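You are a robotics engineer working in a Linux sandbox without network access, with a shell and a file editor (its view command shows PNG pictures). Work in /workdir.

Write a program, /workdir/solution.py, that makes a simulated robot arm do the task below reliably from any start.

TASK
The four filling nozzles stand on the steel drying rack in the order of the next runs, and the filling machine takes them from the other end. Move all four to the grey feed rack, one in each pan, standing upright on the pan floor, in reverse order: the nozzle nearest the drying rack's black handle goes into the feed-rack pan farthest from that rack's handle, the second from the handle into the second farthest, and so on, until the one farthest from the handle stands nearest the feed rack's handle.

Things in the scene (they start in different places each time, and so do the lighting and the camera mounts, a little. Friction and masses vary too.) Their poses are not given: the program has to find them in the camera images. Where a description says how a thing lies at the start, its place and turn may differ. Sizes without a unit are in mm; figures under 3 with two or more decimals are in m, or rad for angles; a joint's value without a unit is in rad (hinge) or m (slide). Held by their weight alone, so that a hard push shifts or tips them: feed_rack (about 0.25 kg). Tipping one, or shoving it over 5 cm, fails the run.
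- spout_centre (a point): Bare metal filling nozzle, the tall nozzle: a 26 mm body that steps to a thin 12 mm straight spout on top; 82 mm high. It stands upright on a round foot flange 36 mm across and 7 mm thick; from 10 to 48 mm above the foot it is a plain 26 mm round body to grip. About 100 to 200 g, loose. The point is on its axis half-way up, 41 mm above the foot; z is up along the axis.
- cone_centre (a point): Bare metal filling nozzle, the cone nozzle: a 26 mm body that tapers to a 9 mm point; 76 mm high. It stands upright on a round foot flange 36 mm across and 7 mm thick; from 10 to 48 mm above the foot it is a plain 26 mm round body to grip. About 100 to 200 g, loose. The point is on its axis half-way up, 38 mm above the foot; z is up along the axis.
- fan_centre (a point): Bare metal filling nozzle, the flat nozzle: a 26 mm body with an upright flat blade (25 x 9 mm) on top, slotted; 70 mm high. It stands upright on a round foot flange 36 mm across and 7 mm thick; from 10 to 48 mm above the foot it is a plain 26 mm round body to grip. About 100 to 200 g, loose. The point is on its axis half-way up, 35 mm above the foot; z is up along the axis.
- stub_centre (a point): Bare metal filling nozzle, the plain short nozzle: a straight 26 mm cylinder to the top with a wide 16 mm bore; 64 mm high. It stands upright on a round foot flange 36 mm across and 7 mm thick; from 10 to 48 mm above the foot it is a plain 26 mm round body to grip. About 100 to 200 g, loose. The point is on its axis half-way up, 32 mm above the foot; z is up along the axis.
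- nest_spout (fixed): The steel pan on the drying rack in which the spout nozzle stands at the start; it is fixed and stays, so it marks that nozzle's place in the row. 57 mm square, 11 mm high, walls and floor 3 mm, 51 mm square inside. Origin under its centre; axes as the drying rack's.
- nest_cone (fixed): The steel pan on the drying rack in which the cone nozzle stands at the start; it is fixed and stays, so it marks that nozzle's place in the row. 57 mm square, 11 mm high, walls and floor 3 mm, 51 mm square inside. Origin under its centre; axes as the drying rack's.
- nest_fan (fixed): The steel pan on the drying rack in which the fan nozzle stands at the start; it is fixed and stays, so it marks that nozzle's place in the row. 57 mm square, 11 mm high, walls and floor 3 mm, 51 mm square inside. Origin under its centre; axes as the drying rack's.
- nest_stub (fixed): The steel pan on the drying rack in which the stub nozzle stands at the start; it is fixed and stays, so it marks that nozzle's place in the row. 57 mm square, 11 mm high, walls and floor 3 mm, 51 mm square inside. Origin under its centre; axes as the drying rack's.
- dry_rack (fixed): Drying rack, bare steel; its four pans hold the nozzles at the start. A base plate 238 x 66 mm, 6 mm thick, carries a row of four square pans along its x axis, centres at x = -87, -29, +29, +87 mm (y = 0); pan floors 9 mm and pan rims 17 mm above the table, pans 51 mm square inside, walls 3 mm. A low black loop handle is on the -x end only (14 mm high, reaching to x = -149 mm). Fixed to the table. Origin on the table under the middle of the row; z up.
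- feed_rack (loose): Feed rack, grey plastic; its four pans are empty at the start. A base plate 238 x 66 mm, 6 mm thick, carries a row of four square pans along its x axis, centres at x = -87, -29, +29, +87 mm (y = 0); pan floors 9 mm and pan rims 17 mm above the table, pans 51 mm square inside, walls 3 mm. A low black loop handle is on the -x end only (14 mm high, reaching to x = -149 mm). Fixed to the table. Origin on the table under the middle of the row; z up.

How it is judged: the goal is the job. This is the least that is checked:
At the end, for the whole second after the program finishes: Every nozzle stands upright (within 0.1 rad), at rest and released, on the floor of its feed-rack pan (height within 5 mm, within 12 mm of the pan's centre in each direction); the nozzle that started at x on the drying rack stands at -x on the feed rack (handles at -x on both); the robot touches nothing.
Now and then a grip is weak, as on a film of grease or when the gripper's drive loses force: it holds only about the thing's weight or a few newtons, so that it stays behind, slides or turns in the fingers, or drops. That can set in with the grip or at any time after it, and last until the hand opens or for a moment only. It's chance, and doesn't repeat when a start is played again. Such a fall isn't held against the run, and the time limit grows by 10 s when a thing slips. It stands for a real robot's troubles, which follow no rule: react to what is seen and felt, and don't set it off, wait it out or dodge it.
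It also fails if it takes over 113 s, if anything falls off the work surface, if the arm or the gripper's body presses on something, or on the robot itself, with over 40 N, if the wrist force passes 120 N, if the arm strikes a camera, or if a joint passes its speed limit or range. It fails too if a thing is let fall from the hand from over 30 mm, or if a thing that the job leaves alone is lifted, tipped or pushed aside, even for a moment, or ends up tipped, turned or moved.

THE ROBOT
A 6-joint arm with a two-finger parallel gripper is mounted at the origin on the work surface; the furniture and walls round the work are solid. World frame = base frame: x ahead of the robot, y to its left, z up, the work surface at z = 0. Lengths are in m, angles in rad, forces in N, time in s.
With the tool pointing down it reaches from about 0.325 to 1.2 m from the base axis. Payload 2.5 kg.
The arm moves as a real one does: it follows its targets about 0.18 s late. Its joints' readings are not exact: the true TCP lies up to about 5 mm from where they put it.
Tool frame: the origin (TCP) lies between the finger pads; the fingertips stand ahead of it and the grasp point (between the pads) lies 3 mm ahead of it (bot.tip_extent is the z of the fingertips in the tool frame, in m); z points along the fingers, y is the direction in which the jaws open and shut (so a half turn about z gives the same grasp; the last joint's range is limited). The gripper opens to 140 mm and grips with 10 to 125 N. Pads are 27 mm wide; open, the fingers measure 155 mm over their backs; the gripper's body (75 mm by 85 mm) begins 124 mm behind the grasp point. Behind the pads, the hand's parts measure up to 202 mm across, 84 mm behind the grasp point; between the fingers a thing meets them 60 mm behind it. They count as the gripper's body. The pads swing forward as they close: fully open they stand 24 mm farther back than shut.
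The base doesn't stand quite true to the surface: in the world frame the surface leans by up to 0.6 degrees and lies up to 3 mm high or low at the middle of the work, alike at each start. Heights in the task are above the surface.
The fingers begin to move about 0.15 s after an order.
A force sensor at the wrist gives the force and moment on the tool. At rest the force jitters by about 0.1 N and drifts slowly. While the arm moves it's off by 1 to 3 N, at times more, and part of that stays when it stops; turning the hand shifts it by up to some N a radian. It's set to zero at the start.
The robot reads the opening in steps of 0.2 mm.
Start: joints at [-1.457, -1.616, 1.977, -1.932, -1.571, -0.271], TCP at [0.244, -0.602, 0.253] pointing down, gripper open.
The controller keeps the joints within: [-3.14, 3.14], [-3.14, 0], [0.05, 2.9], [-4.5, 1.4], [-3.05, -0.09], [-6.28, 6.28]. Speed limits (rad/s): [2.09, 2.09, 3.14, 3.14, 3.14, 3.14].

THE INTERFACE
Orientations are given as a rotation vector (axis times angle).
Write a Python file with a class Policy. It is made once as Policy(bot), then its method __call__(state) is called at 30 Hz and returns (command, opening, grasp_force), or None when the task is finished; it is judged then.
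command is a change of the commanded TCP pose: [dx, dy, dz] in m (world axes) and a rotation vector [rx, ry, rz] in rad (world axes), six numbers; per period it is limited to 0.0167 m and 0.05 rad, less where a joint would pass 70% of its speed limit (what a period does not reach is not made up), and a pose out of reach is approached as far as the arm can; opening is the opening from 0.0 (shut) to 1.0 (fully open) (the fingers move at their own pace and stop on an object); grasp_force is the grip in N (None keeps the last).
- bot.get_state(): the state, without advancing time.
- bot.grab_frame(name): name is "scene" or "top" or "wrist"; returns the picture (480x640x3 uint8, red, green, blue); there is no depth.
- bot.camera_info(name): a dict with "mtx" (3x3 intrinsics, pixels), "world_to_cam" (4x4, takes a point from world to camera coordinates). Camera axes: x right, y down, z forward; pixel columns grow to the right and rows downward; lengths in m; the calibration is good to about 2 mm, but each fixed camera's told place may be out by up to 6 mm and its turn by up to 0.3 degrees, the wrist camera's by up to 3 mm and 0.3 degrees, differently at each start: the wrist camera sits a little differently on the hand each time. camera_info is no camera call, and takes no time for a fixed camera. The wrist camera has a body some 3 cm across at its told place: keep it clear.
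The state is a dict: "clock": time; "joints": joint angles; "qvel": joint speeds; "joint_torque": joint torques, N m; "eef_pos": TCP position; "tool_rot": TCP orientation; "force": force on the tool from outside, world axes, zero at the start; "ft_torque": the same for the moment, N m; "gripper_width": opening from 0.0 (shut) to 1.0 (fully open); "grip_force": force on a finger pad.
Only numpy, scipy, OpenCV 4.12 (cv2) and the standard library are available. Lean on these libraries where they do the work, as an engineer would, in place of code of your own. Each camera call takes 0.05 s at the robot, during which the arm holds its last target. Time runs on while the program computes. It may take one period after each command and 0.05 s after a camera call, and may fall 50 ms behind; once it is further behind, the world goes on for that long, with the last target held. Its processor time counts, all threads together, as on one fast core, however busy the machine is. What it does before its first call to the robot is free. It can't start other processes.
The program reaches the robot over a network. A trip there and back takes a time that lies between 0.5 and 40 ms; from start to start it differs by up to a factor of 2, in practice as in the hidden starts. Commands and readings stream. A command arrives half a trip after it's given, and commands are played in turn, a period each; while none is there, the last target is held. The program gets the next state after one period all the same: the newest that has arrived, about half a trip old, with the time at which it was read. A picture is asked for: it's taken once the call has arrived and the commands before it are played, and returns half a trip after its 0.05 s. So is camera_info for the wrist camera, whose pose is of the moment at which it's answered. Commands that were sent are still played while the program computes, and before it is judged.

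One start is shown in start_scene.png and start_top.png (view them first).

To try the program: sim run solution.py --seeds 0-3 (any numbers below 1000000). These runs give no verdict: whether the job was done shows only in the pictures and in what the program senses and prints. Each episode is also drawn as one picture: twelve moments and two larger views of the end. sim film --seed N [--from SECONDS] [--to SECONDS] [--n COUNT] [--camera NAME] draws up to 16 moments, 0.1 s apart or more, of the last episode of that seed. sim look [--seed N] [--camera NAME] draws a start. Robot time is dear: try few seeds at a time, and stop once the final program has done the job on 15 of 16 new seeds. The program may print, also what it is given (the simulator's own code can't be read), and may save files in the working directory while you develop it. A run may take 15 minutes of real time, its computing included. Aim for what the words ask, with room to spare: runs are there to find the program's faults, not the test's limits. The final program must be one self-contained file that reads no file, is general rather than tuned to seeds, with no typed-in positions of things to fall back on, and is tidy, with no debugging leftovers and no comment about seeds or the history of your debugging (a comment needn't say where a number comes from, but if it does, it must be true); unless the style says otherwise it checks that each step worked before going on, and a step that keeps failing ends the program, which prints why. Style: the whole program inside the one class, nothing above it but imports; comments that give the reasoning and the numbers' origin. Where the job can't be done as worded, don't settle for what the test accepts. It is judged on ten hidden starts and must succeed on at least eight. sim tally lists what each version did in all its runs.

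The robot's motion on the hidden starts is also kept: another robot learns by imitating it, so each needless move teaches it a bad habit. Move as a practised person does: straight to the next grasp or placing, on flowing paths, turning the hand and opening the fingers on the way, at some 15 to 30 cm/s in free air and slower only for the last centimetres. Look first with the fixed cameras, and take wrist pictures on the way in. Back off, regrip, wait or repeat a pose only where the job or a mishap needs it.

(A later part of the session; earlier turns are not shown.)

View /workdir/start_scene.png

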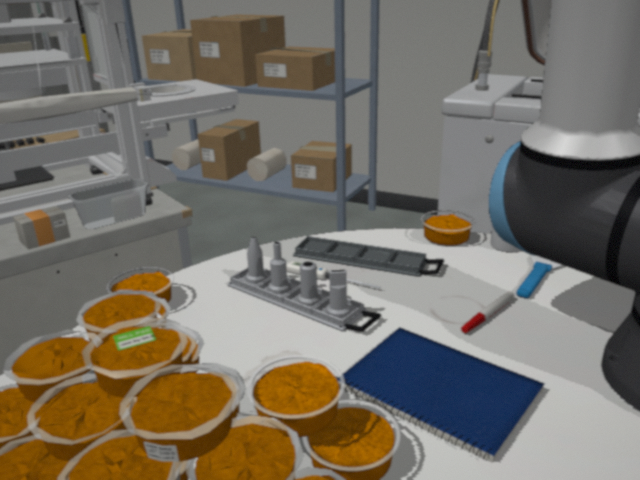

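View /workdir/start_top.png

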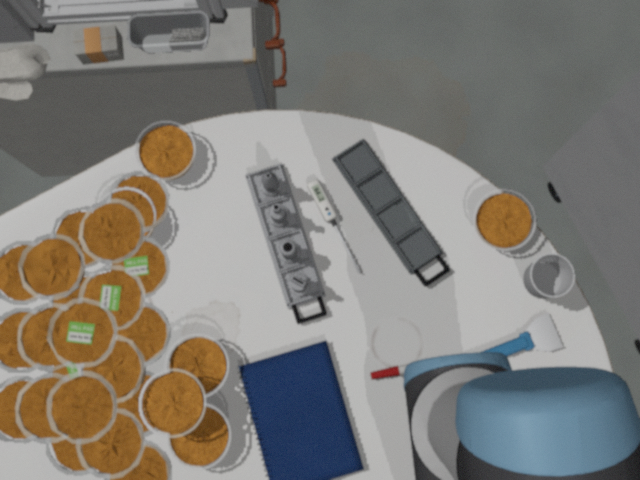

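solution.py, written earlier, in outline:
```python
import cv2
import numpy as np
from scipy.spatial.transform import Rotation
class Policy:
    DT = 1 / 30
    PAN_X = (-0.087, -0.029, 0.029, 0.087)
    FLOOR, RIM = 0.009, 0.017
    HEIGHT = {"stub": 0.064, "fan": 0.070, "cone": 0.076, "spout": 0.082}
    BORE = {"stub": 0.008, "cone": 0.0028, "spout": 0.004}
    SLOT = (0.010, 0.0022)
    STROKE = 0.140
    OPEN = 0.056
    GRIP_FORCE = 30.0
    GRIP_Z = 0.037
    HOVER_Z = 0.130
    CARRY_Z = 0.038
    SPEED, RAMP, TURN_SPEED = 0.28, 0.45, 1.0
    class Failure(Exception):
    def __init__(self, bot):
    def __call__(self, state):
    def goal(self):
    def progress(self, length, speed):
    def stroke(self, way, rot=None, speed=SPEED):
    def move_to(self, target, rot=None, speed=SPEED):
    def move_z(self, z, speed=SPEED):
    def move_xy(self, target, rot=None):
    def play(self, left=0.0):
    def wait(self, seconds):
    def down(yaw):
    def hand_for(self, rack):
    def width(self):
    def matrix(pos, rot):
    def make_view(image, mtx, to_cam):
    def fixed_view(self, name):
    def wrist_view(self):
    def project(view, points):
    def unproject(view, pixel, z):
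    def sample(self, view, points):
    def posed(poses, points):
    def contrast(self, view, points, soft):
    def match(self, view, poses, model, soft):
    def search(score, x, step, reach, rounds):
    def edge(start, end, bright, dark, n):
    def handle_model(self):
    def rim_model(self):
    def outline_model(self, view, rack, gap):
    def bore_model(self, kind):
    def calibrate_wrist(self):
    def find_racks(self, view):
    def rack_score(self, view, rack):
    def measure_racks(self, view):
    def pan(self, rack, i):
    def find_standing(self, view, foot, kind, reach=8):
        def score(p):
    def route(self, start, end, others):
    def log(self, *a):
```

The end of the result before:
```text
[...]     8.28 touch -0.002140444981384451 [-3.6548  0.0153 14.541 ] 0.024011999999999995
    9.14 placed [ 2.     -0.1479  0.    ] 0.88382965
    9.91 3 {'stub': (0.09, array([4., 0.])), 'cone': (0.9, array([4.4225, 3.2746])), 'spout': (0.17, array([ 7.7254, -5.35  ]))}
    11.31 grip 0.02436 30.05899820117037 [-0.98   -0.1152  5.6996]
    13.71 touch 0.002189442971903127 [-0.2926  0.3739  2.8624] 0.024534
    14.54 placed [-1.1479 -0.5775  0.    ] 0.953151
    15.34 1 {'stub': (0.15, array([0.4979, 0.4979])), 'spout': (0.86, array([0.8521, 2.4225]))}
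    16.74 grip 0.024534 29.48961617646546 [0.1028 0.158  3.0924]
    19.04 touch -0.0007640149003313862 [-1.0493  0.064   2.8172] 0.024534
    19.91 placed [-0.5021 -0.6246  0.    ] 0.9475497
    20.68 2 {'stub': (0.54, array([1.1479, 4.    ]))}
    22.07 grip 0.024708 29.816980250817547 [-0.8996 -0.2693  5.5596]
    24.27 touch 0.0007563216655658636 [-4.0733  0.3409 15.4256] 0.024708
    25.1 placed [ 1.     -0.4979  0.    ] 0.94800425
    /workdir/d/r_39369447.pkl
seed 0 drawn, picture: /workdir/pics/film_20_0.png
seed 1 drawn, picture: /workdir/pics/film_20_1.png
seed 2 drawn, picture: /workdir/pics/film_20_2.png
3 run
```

```bash
cd /workdir; cat > show.py <<'E'
import sys,pickle,cv2,numpy as np
D=pickle.load(open(sys.argv[1],'rb')); idx=eval(sys.argv[2]) if len(sys.argv)>2 else range(2,len(D['v']))
crop=len(sys.argv)<4
o=[]
for i in idx:
    im=D['v'][i]['im']; im=(im[150:480,120:440] if crop else im)[...,::-1].copy()
    cv2.putText(im,f"{i} t={D['v'][i]['st']['clock']:.1f}",(3,15),0,.5,(0,255,255),1); o.append(im)
n=6 if crop else 3
while len(o)%n: o.append(o[0]*0)
cv2.imwrite('m.png',np.vstack([np.hstack(o[i:i+n]) for i in range(0,len(o),n)]))
E
python3 show.py d/r_27707435.pkl; python3 - <<'E'
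import pickle,numpy as np
np.set_printoptions(precision=1,suppress=True)
D=pickle.load(open('/workdir/d/r_23760778.pkl','rb'))
for s in D['s']:
    if 5<s['clock']<9.6: print(round(s['clock'],2),s['eef_pos']*1e3,round(s['cmd'][2]*1e3,1),s['force'],round(s['gripper_width']*140,1),round(s['grip_force'],1))
E
```

View /workdir/m.png

View /workdir/pics/film_20_1.png

```text
5.01 [368.4 284.4 105.1] 65.5 [-0.1 -1.5  0.7] 56.0 0.0
5.04 [368.5 284.5  99.7] 60.4 [-1.5 -1.5 -0.3] 56.0 0.0
5.08 [368.5 284.5  94. ] 55.8 [-1.3 -1.7 -1.5] 56.0 0.0
5.11 [368.6 284.6  88.1] 52.0 [-2.8 -1.  -1.3] 56.0 0.0
5.14 [368.6 284.6  82.3] 49.0 [-3.8 -1.8 -3.1] 56.0 0.0
5.17 [368.5 284.6  76.5] 46.7 [-1.8 -3.2 -1.4] 56.0 0.0
5.21 [368.5 284.5  71.1] 45.0 [-0.9 -2.3 -1.3] 56.0 0.0
5.24 [368.4 284.5  65.9] 44.0 [-0.8 -2.3 -0.2] 56.0 0.0
5.28 [368.3 284.5  61.3] 43.5 [-1.3 -1.9 -1.2] 56.0 0.0
5.31 [368.2 284.5  57.2] 43.3 [-0.8 -1.8 -2.1] 56.0 0.0
5.34 [368.2 284.5  53.8] 43.2 [-1.3 -0.7 -0.7] 56.0 0.0
5.38 [368.1 284.4  51. ] 43.2 [-1.6 -0.4 -0.8] 56.0 0.0
5.41 [368.1 284.4  48.7] 43.2 [-1.9  0.1 -1.8] 56.0 0.0
5.44 [368.  284.4  47. ] 43.2 [-1.7 -0.8 -0.3] 56.0 0.0
5.47 [368.  284.4  45.8] 43.2 [-1.5 -0.8 -0.4] 56.0 0.0
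5.51 [368.  284.4  45. ] 43.2 [-1.6 -1.2 -0. ] 56.0 0.0
5.54 [368.  284.4  44.4] 43.2 [-1.3 -0.8 -0.1] 56.0 0.0
5.58 [368.1 284.4  44. ] 43.2 [-1.4 -0.7 -0.3] 52.0 0.0
5.61 [368.1 284.4  43.8] 43.2 [-1.2 -0.5 -0. ] 44.0 0.0
5.64 [368.1 284.4  43.6] 43.2 [-1.5 -0.7 -0.2] 35.7 0.0
5.67 [368.1 284.5  43.5] 43.2 [-1.  -0.7  0.1] 27.5 0.0
5.71 [368.4 284.5  43.6] 43.2 [-0.6 -0.1  1.6] 24.4 29.6
5.74 [368.4 284.5  43.6] 43.2 [-2.  -1.2  6.4] 24.4 30.0
5.78 [368.5 284.6  43.6] 43.2 [-2.5 -1.3  6.6] 24.4 30.1
5.81 [368.5 284.6  43.6] 43.2 [-2.4 -0.9  6.2] 24.4 30.1
5.84 [368.5 284.6  43.6] 43.2 [-2.3 -1.3  6.4] 24.4 30.1
5.88 [368.5 284.6  43.6] 43.3 [-2.5 -1.3  6.6] 24.4 30.1
5.98 [368.5 284.6  43.6] 43.9 [-2.7 -1.2  6.6] 24.4 30.1
6.02 [368.5 284.6  43.6] 45.3 [-2.7 -1.1  6.7] 24.4 30.1
6.05 [368.5 284.6  43.6] 47.8 [-2.6 -1.3  6.6] 24.4 30.1
6.08 [368.5 284.6  43.6] 51.3 [-1.4 -0.6  3.9] 24.4 30.0
6.12 [368.4 284.5  43.6] 55.5 [-1.1 -0.6 -1.5] 24.4 29.5
6.15 [368.2 284.5  43.9] 60.0 [-1.4 -0.8 -2.3] 24.4 29.4
6.18 [368.  284.4  44.6] 64.2 [-1.6 -0.9 -2.2] 24.4 29.4
6.22 [367.9 284.4  46. ] 67.7 [-1.6 -2.1 -2.4] 24.4 29.4
6.25 [367.8 284.3  48. ] 70.2 [-2.2 -1.2 -2.6] 24.4 29.4
6.36 [368.  284.4  58. ] 71.6 [-1.5 -1.  -0.9] 24.4 29.4
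6.39 [368.2 284.5  60.8] 72.2 [-1.3 -1.  -0.7] 24.4 29.4
6.42 [368.3 284.5  63. ] 72.2 [-2.1 -0.9 -2.1] 24.4 29.4
6.46 [368.3 284.5  64.9] 72.2 [-1.5 -0.9 -2. ] 24.4 29.4
6.49 [368.3 284.4  66.6] 72.2 [-2.3 -0.5 -2.2] 24.4 29.4
6.53 [368.4 284.2  68.1] 72.2 [-2.2 -1.1 -1.4] 24.4 29.4
6.56 [368.6 283.8  69.3] 72.2 [-2.8 -1.2 -1.4] 24.4 29.4
6.59 [369.  283.   70.2] 72.2 [-2.1 -0.2 -1.9] 24.4 29.4
6.62 [369.7 281.8  70.8] 72.2 [-2.5  0.2 -1.2] 24.4 29.4
6.66 [370.8 280.   71.3] 72.2 [-0.7  0.4 -1.4] 24.4 29.4
6.69 [372.3 277.6  71.5] 72.2 [-0.4  0.5 -0.9] 24.4 29.4
6.72 [374.4 274.5  71.7] 72.2 [-1.7  0.  -0.8] 24.4 29.4
6.76 [377.2 270.8  71.8] 72.2 [-2.8 -0.3 -1. ] 24.4 29.4
6.79 [380.7 266.6  71.9] 72.2 [-2.8 -0.9 -2.1] 24.4 29.4
6.83 [384.9 262.   71.9] 72.2 [-1.3 -1.  -1.5] 24.4 29.4
6.86 [389.9 257.2  72. ] 72.2 [-1.6 -1.3  0. ] 24.4 29.4
6.89 [395.5 252.3  72. ] 72.2 [-2.2 -1.5  0.5] 24.4 29.4
6.92 [401.9 247.4  72.1] 72.2 [-4.1 -0.5  0.1] 24.4 29.4
6.96 [408.7 242.8  72.1] 72.2 [-3.  -1.7 -0.8] 24.4 29.4
6.99 [416.  238.5  72.2] 72.2 [-1.5 -1.8 -0.7] 24.4 29.4
7.03 [423.7 234.5  72.3] 72.2 [-1.8 -2.2 -1.1] 24.4 29.4
7.06 [431.6 230.8  72.3] 72.2 [-2.4 -1.8 -0.5] 24.4 29.4
7.09 [439.8 227.5  72.4] 72.2 [-2.6 -0.6 -0.3] 24.4 29.4
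7.12 [448.2 224.5  72.4] 72.2 [-2.6 -0.5  0.2] 24.4 29.4
7.16 [456.8 221.8  72.5] 72.2 [-0.8  1.3  1.3] 24.4 29.4
7.19 [465.4 219.4  72.5] 72.2 [-1.9 -0.6  0.3] 24.4 29.4
7.22 [474.2 217.1  72.5] 72.2 [-1.3 -0.5 -1.7] 24.4 29.4
7.26 [483.  215.   72.5] 72.2 [-1.9  0.4 -2.4] 24.4 29.4
7.29 [491.8 213.1  72.6] 72.2 [-2.6 -1.3 -2.4] 24.4 29.4
7.33 [500.7 211.1  72.6] 72.2 [ 0.  -0.1 -1.5] 24.4 29.4
7.36 [509.6 209.2  72.6] 72.2 [-0.7 -0.9 -0.5] 24.4 29.4
7.39 [518.4 207.2  72.6] 72.2 [-2.2  0.2  1.4] 24.4 29.4
7.42 [527.1 205.1  72.6] 72.2 [-2.6  0.5 -0.8] 24.4 29.4
7.46 [535.6 202.9  72.6] 72.2 [-1.3  1.4 -1.3] 24.4 29.4
7.49 [543.8 200.6  72.5] 72.2 [-1.  -0.   0.1] 24.4 29.4
7.61 [567.1 192.5  72.4] 72.1 [ 0.5 -1.6 -2.7] 24.4 29.4
7.64 [571.3 190.8  72.4] 71.8 [ 0.1 -2.1 -2. ] 24.4 29.4
7.67 [574.5 189.4  72.3] 71.2 [-1.7 -1.  -1.9] 24.4 29.4
7.71 [577.  188.3  72.3] 70.3 [-1.3 -0.  -1.8] 24.4 29.4
7.74 [579.3 187.2  72.2] 69.0 [-1.5 -0.5 -1.6] 24.4 29.4
7.78 [581.4 186.1  72.1] 67.3 [-1.1 -0.8 -1.6] 24.4 29.4
7.81 [583.1 185.2  71.8] 65.4 [-0.3 -0.6 -1.8] 24.4 29.4
7.84 [584.6 184.5  71.5] 63.2 [-0.5 -1.  -1. ] 24.4 29.4
7.88 [585.6 183.9  70.9] 60.8 [-0.7 -0.4 -0.8] 24.4 29.4
7.91 [586.4 183.5  70.1] 58.3 [-1.2 -0.2 -0.5] 24.4 29.4
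7.94 [586.9 183.3  69. ] 55.9 [-1.4 -0.6 -0.6] 24.4 29.4
7.97 [587.3 183.1  67.6] 53.5 [-1.8 -1.2 -1.4] 24.4 29.4
8.01 [587.5 182.9  65.9] 51.3 [-1.7 -1.5 -1.4] 24.4 29.4
8.04 [587.7 182.8  64.1] 49.3 [-1.6 -0.8 -1.7] 24.4 29.4
8.07 [587.7 182.8  62. ] 47.7 [-1.2 -0.  -1.6] 24.4 29.4
8.11 [587.8 182.7  59.8] 46.4 [-1.4 -1.  -0.9] 24.4 29.4
8.14 [587.8 182.7  57.6] 45.5 [-2.2 -1.4 -1.5] 24.4 29.4
8.18 [587.8 182.7  55.4] 44.9 [-2.  -0.3 -1.6] 24.4 29.4
8.21 [587.8 182.7  53.4] 44.6 [-2.5 -0.3 -1.3] 24.4 29.4
8.24 [587.8 182.7  51.4] 44.4 [-1.3 -0.9 -1.5] 24.4 29.4
8.28 [587.8 182.7  49.7] 44.4 [-1.1 -0.9 -2.1] 24.4 29.4
8.31 [587.7 182.7  48.3] 43.9 [-1.6 -1.3 -2. ] 24.4 29.4
8.34 [587.7 182.7  47.2] 43.4 [-1.8 -1.4 -1. ] 24.4 29.4
8.38 [587.7 182.7  46.3] 42.9 [-1.5 -1.6 -2.1] 24.4 29.4
8.41 [587.7 182.7  45.6] 42.4 [-1.6 -1.2 -1.5] 24.4 29.4
8.44 [587.7 182.7  45.1] 41.9 [-1.9 -1.2 -1.6] 24.4 29.4
8.47 [587.8 182.7  44.6] 41.4 [-1.7 -1.1 -1.2] 24.4 29.4
8.51 [587.8 182.7  44.2] 40.9 [-1.5 -0.3 -1.6] 24.4 29.4
8.54 [587.8 182.7  43.7] 40.4 [-1.2 -0.9 -1.6] 24.4 29.4
8.57 [587.8 182.7  43.2] 39.9 [-1.3 -1.1 -1.9] 24.4 29.4
8.61 [587.8 182.7  42.7] 39.4 [-1.5 -1.5 -2. ] 24.4 29.4
8.64 [587.8 182.7  42.2] 38.9 [-1.6 -1.7 -1.8] 24.4 29.4
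8.68 [587.8 182.7  41.7] 38.4 [-1.4 -1.3 -2. ] 24.4 29.4
8.71 [587.8 182.7  41.2] 37.9 [-1.4 -1.5 -1.1] 24.4 29.4
8.74 [587.8 182.7  40.7] 40.7 [-2.2 -1.6  5.5] 24.4 30.2
8.78 [588.2 182.7  40.6] 40.7 [-3.2 -1.4 16.1] 24.5 31.0
8.81 [588.6 182.7  40.5] 40.7 [-5.  -1.5 22.1] 24.5 31.5
8.84 [589.  182.7  40.5] 40.7 [-5.1 -1.2 23.3] 24.5 31.7
8.88 [589.1 182.7  40.6] 40.7 [-3.1 -1.1 14.2] 24.5 30.8
8.91 [589.  182.7  40.7] 40.7 [ 0.4 -1.   6.4] 24.4 30.1
8.94 [588.7 182.7  40.6] 40.7 [-2.1 -1.3 -0.6] 28.5 0.0
8.97 [588.3 182.7  40.5] 40.7 [-1.7 -1.6  0.2] 36.4 0.0
9.01 [588.1 182.7  40.5] 40.8 [-1.6 -1.   0.2] 44.7 0.0
9.04 [588.  182.7  40.5] 41.1 [-1.6 -1.1  0.3] 53.1 0.0
9.07 [588.  182.7  40.6] 41.9 [-1.5 -1.2  0.2] 55.7 0.0
9.11 [588.  182.7  40.6] 43.6 [-1.7 -1.2  0. ] 56.0 0.0
9.14 [588.  182.7  40.7] 46.1 [-1.5 -0.9  0.2] 56.0 0.0
9.18 [588.  182.7  40.8] 49.7 [-1.6 -1.2 -0.1] 56.0 0.0
9.21 [587.9 182.7  41. ] 54.2 [-1.9 -1.6 -0.8] 56.0 0.0
9.24 [587.9 182.7  41.5] 59.7 [-1.5 -1.  -0.9] 56.0 0.0
9.28 [587.8 182.7  42.5] 66.0 [-1.4 -1.  -0.4] 56.0 0.0
9.31 [587.8 182.6  44. ] 72.8 [-1.5 -1.7 -1.5] 56.0 0.0
9.34 [587.7 182.6  46.3] 80.0 [-0.8 -0.7 -1.4] 56.0 0.0
9.38 [587.7 182.6  49.3] 87.2 [-1.4 -1.  -1. ] 56.0 0.0
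9.41 [587.7 182.6  53.2] 94.4 [-2.  -1.2  0.4] 56.0 0.0
9.44 [587.7 182.6  57.8] 101.2 [-1.8 -0.3  0.5] 56.0 0.0
9.47 [587.8 182.6  63.1] 107.5 [-1.4 -1.7  0. ] 56.0 0.0
9.51 [587.9 182.6  69. ] 113.0 [-2.4 -0.6 -1. ] 56.0 0.0
9.54 [588.  182.7  75.3] 117.5 [-0.8 -0.9 -2.2] 56.0 0.0
```

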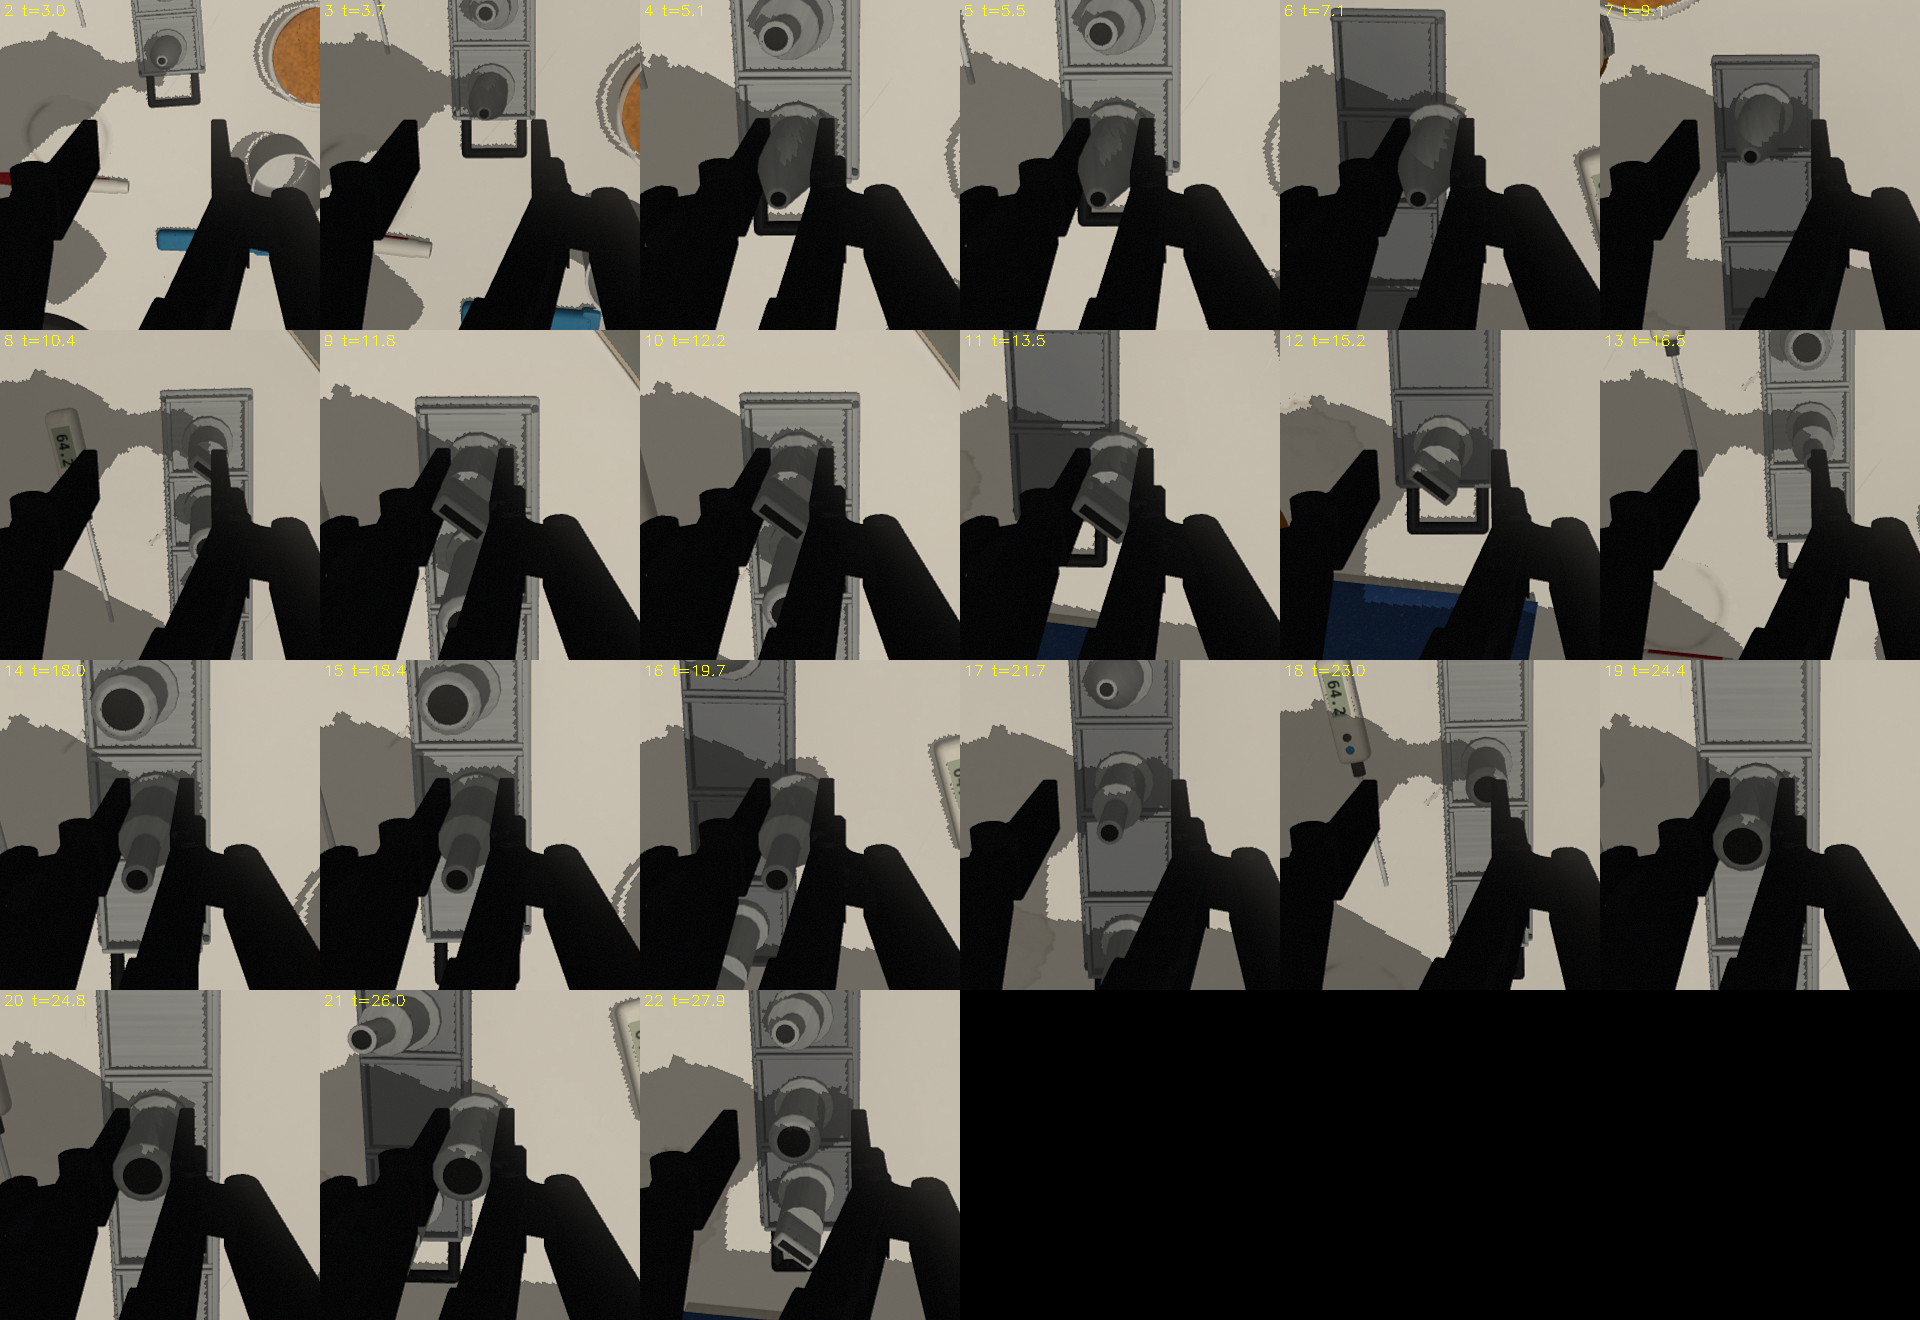

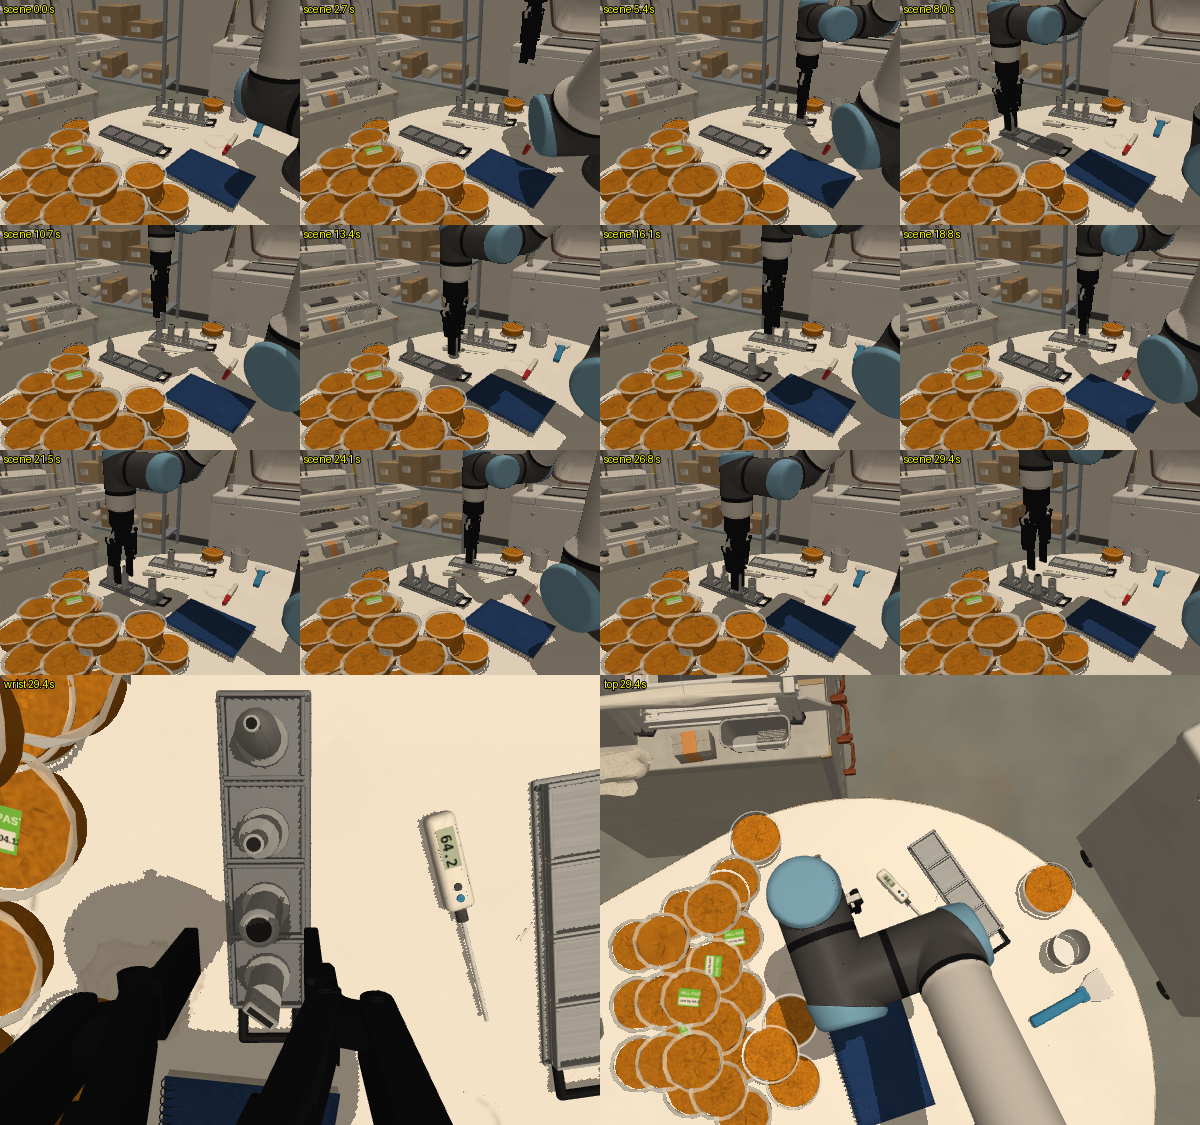

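```bash
cd /workdir; cat > t4.py <<'E'
import pickle,numpy as np,cv2,time
from solution import Policy,Rotation
np.set_printoptions(precision=2,suppress=True,linewidth=200)
P=Policy(None)
def posed6(p,pts):
    p=np.atleast_2d(p); Rm=(Rotation.from_rotvec(np.c_[p[:,4:6],0*p[:,0]])*Rotation.from_euler('z',p[:,3:4])).as_matrix().astype(np.float32)
    return np.float32(pts).reshape(-1,3)@Rm.transpose(0,2,1)+np.float32(p[:,None,:3])
def arc(r,z,ang,gap=.0008):
    o=np.c_[np.cos(ang),np.sin(ang),0*ang]; return np.stack([o*(r+gap),o*(r-gap)],1)+[0,0,z]
out=[]
for f,kinds in (('r_23760778',['spout','stub','fan','cone']),('r_27707435',['cone','fan','spout','stub']),('r_39369447',['fan','cone','spout','stub'])):
    D=pickle.load(open(f'd/{f}.pkl','rb'))
    for n,k in enumerate(kinds):
        yaw=0
        for j in (4,5,6):
            V=D['v'][j+5*n]; v=P.make_view(V['im'],V['K'],D['he']@np.diag([1,-1,-1,1.]))
            bore=P.bore_model(k)
            p0,s0=P.search(lambda p:P.contrast(v,posed6(p,bore),.6).mean(1),np.array([0,0,-.037,0,0,0]),[.001,.001,0,.2*(k=='fan'),0,0],[5,3,0,8*(k=='fan'),0,0],5)
            ang=np.linspace(-.9,.9,12)-.25-p0[3]
            J=arc(.013,.007,ang); F=arc(.018,.007,ang); 
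            def sc(p): return P.contrast(v,posed6(p,bore),.6).mean(1)+.5*P.contrast(v,posed6(p,J),.3).mean(1)+.3*np.abs(P.contrast(v,posed6(p,F),.3)).mean(1)
            def full(q):
                p=np.tile(p0,(len(q),1)); p[:,0]+=q[:,0]-.032*np.sin(q[:,2]); p[:,2]+=q[:,1]+.032*(1-np.cos(q[:,2])); p[:,5]=q[:,2]; return p
            t=time.time()
            q,s=P.search(lambda q:sc(full(q)),np.array([0,-.02,0.]),[0,.0015,.02],[0,16,20],5)
            print(k,j,p0[:3]*1e3,round(s0,2),q*[1e3,1e3,57],round(s,2),round(time.time()-t,3))
            if j==6:
                im=cv2.resize(V['im'],None,fx=3,fy=3,interpolation=cv2.INTER_CUBIC)
                for m in (bore,J,F):
                    for u in P.project(v,posed6(full(q[None]),m.mean(1)))[0]: cv2.circle(im,tuple(np.int32(u*3+1.5)),1,(255,0,0),-1)
                out.append(cv2.convertScaleAbs(im[690:1200,690:1010,::-1],alpha=1.6))
        # feed rack refits
        for j in (6,7):
            V=D['v'][j+5*n]; v=P.make_view(V['im'],V['K'],V['T']); r=D['feed']
            p,s=P.search(P.rack_score(v,r),r,[.0015,.0015,0,0],[5,5,0,0],5); print('     feed',j,(p-r)*1e3,round(s,2))
cv2.imwrite('m.png',np.vstack([np.hstack(out[:6]),np.hstack(out[6:])]))
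E
python3 t4.py
```

View /workdir/m.png

```text
spout 4 [  0.5   -0.35 -37.  ] 0.95 [ 0.   -0.09 -0.17] 1.28 0.036
spout 5 [  0.32  -0.53 -37.  ] 0.95 [0.   2.5  1.85] 1.26 0.035
spout 6 [  0.32  -0.55 -37.  ] 0.95 [0.   3.25 2.08] 1.42 0.034
     feed 6 [ 1.5  -2.02  0.    0.  ] 0.28
     feed 7 [-0.83 -1.99  0.    0.  ] 0.32
stub 4 [  1.    -0.68 -37.  ] 0.95 [0.   2.5  2.28] 1.28 0.035
stub 5 [  1.    -0.68 -37.  ] 0.95 [0.   2.23 2.08] 1.27 0.034
stub 6 [  1.    -0.59 -37.  ] 0.95 [0.   2.77 2.48] 1.34 0.034
     feed 6 [-1.01 -2.51  0.    0.  ] 0.55
     feed 7 [-0.87 -1.13  0.    0.  ] 0.65
fan 4 [  0.85  -0.53 -37.  ] 0.93 [ 0.   -0.5  -0.26] 1.27 0.035
fan 5 [  0.85  -0.53 -37.  ] 0.93 [0.   2.5  1.77] 1.24 0.035
fan 6 [  0.83  -0.55 -37.  ] 0.93 [0.   3.25 2.28] 1.36 0.035
     feed 6 [ 1.09 -2.37  0.    0.  ] 0.43
     feed 7 [-0.75 -1.5   0.    0.  ] 0.48
cone 4 [  0.58  -0.5  -37.  ] 0.94 [ 0.   -0.09  0.  ] 1.25 0.035
cone 5 [  0.58  -0.68 -37.  ] 0.94 [0.   2.99 2.28] 1.29 0.035
cone 6 [  0.68  -0.59 -37.  ] 0.94 [0.   3.78 2.39] 1.4 0.034
     feed 6 [-0.49 -2.59  0.    0.  ] 0.51
     feed 7 [-0.56 -1.36  0.    0.  ] 0.58
cone 4 [  1.    -0.18 -37.  ] 0.94 [0.   2.77 1.85] 1.41 0.034
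cone 5 [  1.   0. -37.] 0.94 [0.   2.36 1.54] 1.43 0.033
cone 6 [  1.   0. -37.] 0.94 [0.   2.5  1.91] 1.45 0.033
     feed 6 [2.39 0.   0.   0.  ] 0.31
     feed 7 [2.86 0.   0.   0.  ] 0.47
fan 4 [  0.97  -0.15 -37.  ] 0.89 [0.   2.5  2.39] 1.21 0.034
fan 5 [  1.1   -0.27 -37.  ] 0.89 [0.   2.23 1.8 ] 1.22 0.034
fan 6 [  1.18  -0.27 -37.  ] 0.9 [0.   2.77 2.  ] 1.25 0.034
     feed 6 [ 4.16 -1.5   0.    0.  ] 0.55
     feed 7 [2.73 0.14 0.   0.  ] 0.63
spout 4 [ -4.33  -0.33 -37.  ] 0.95 [0.   3.02 2.17] 1.26 0.033
spout 5 [ -4.33  -0.15 -37.  ] 0.95 [0.   2.87 1.82] 1.25 0.034
spout 6 [ -4.33  -0.27 -37.  ] 0.95 [0.   2.72 2.02] 1.33 0.034
     feed 6 [ 2.78 -0.22  0.    0.  ] 0.45
     feed 7 [2.63 0.   0.   0.  ] 0.65
stub 4 [  0.32  -0.18 -37.  ] 0.95 [0.   2.5  2.28] 1.45 0.03
stub 5 [  0.41  -0.18 -37.  ] 0.95 [0.   2.5  2.28] 1.43 0.034
stub 6 [  0.32  -0.18 -37.  ] 0.95 [0.   2.23 2.28] 1.45 0.034
     feed 6 [ 3.   -0.49  0.    0.  ] 0.52
     feed 7 [3. 0. 0. 0.] 0.62
fan 4 [  0.47   0.   -37.  ] 0.96 [0.   2.28 1.85] 1.42 0.02
fan 5 [  0.45   0.   -37.  ] 0.96 [0.   1.89 1.71] 1.39 0.015
fan 6 [  0.62   0.   -37.  ] 0.96 [0.   2.5  1.85] 1.4 0.016
     feed 6 [1.13 1.01 0.   0.  ] 0.42
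     feed 7 [0.22 0.83 0.   0.  ] 0.45
cone 4 [  0.68  -0.24 -37.  ] 0.96 [0.   4.   2.65] 1.45 0.017
cone 5 [  0.62  -0.33 -37.  ] 0.96 [0.   4.   2.56] 1.47 0.015
cone 6 [  0.62  -0.33 -37.  ] 0.96 [0.   4.   2.56] 1.49 0.016
     feed 6 [-0.41  0.49  0.    0.  ] 0.58
     feed 7 [0.   0.75 0.   0.  ] 0.78
spout 4 [  0.1   -0.18 -37.  ] 0.97 [0.   3.25 2.17] 1.47 0.015
spout 5 [  0.1   0.  -37. ] 0.97 [0.   3.17 2.11] 1.45 0.015
spout 6 [  0.1   0.  -37. ] 0.97 [0.   3.37 2.11] 1.46 0.015
     feed 6 [4.77 1.5  0.   0.  ] 0.49
     feed 7 [0.27 0.83 0.   0.  ] 0.57
stub 4 [  0.68  -0.15 -37.  ] 0.96 [0.   2.5  2.08] 1.46 0.015
stub 5 [  0.59  -0.15 -37.  ] 0.96 [0.   2.23 2.08] 1.45 0.016
stub 6 [  0.68  -0.15 -37.  ] 0.96 [0.   2.5  2.17] 1.43 0.016
     feed 6 [ 0.   -0.27  0.    0.  ] 0.53
     feed 7 [0.22 0.83 0.   0.  ] 0.71
```

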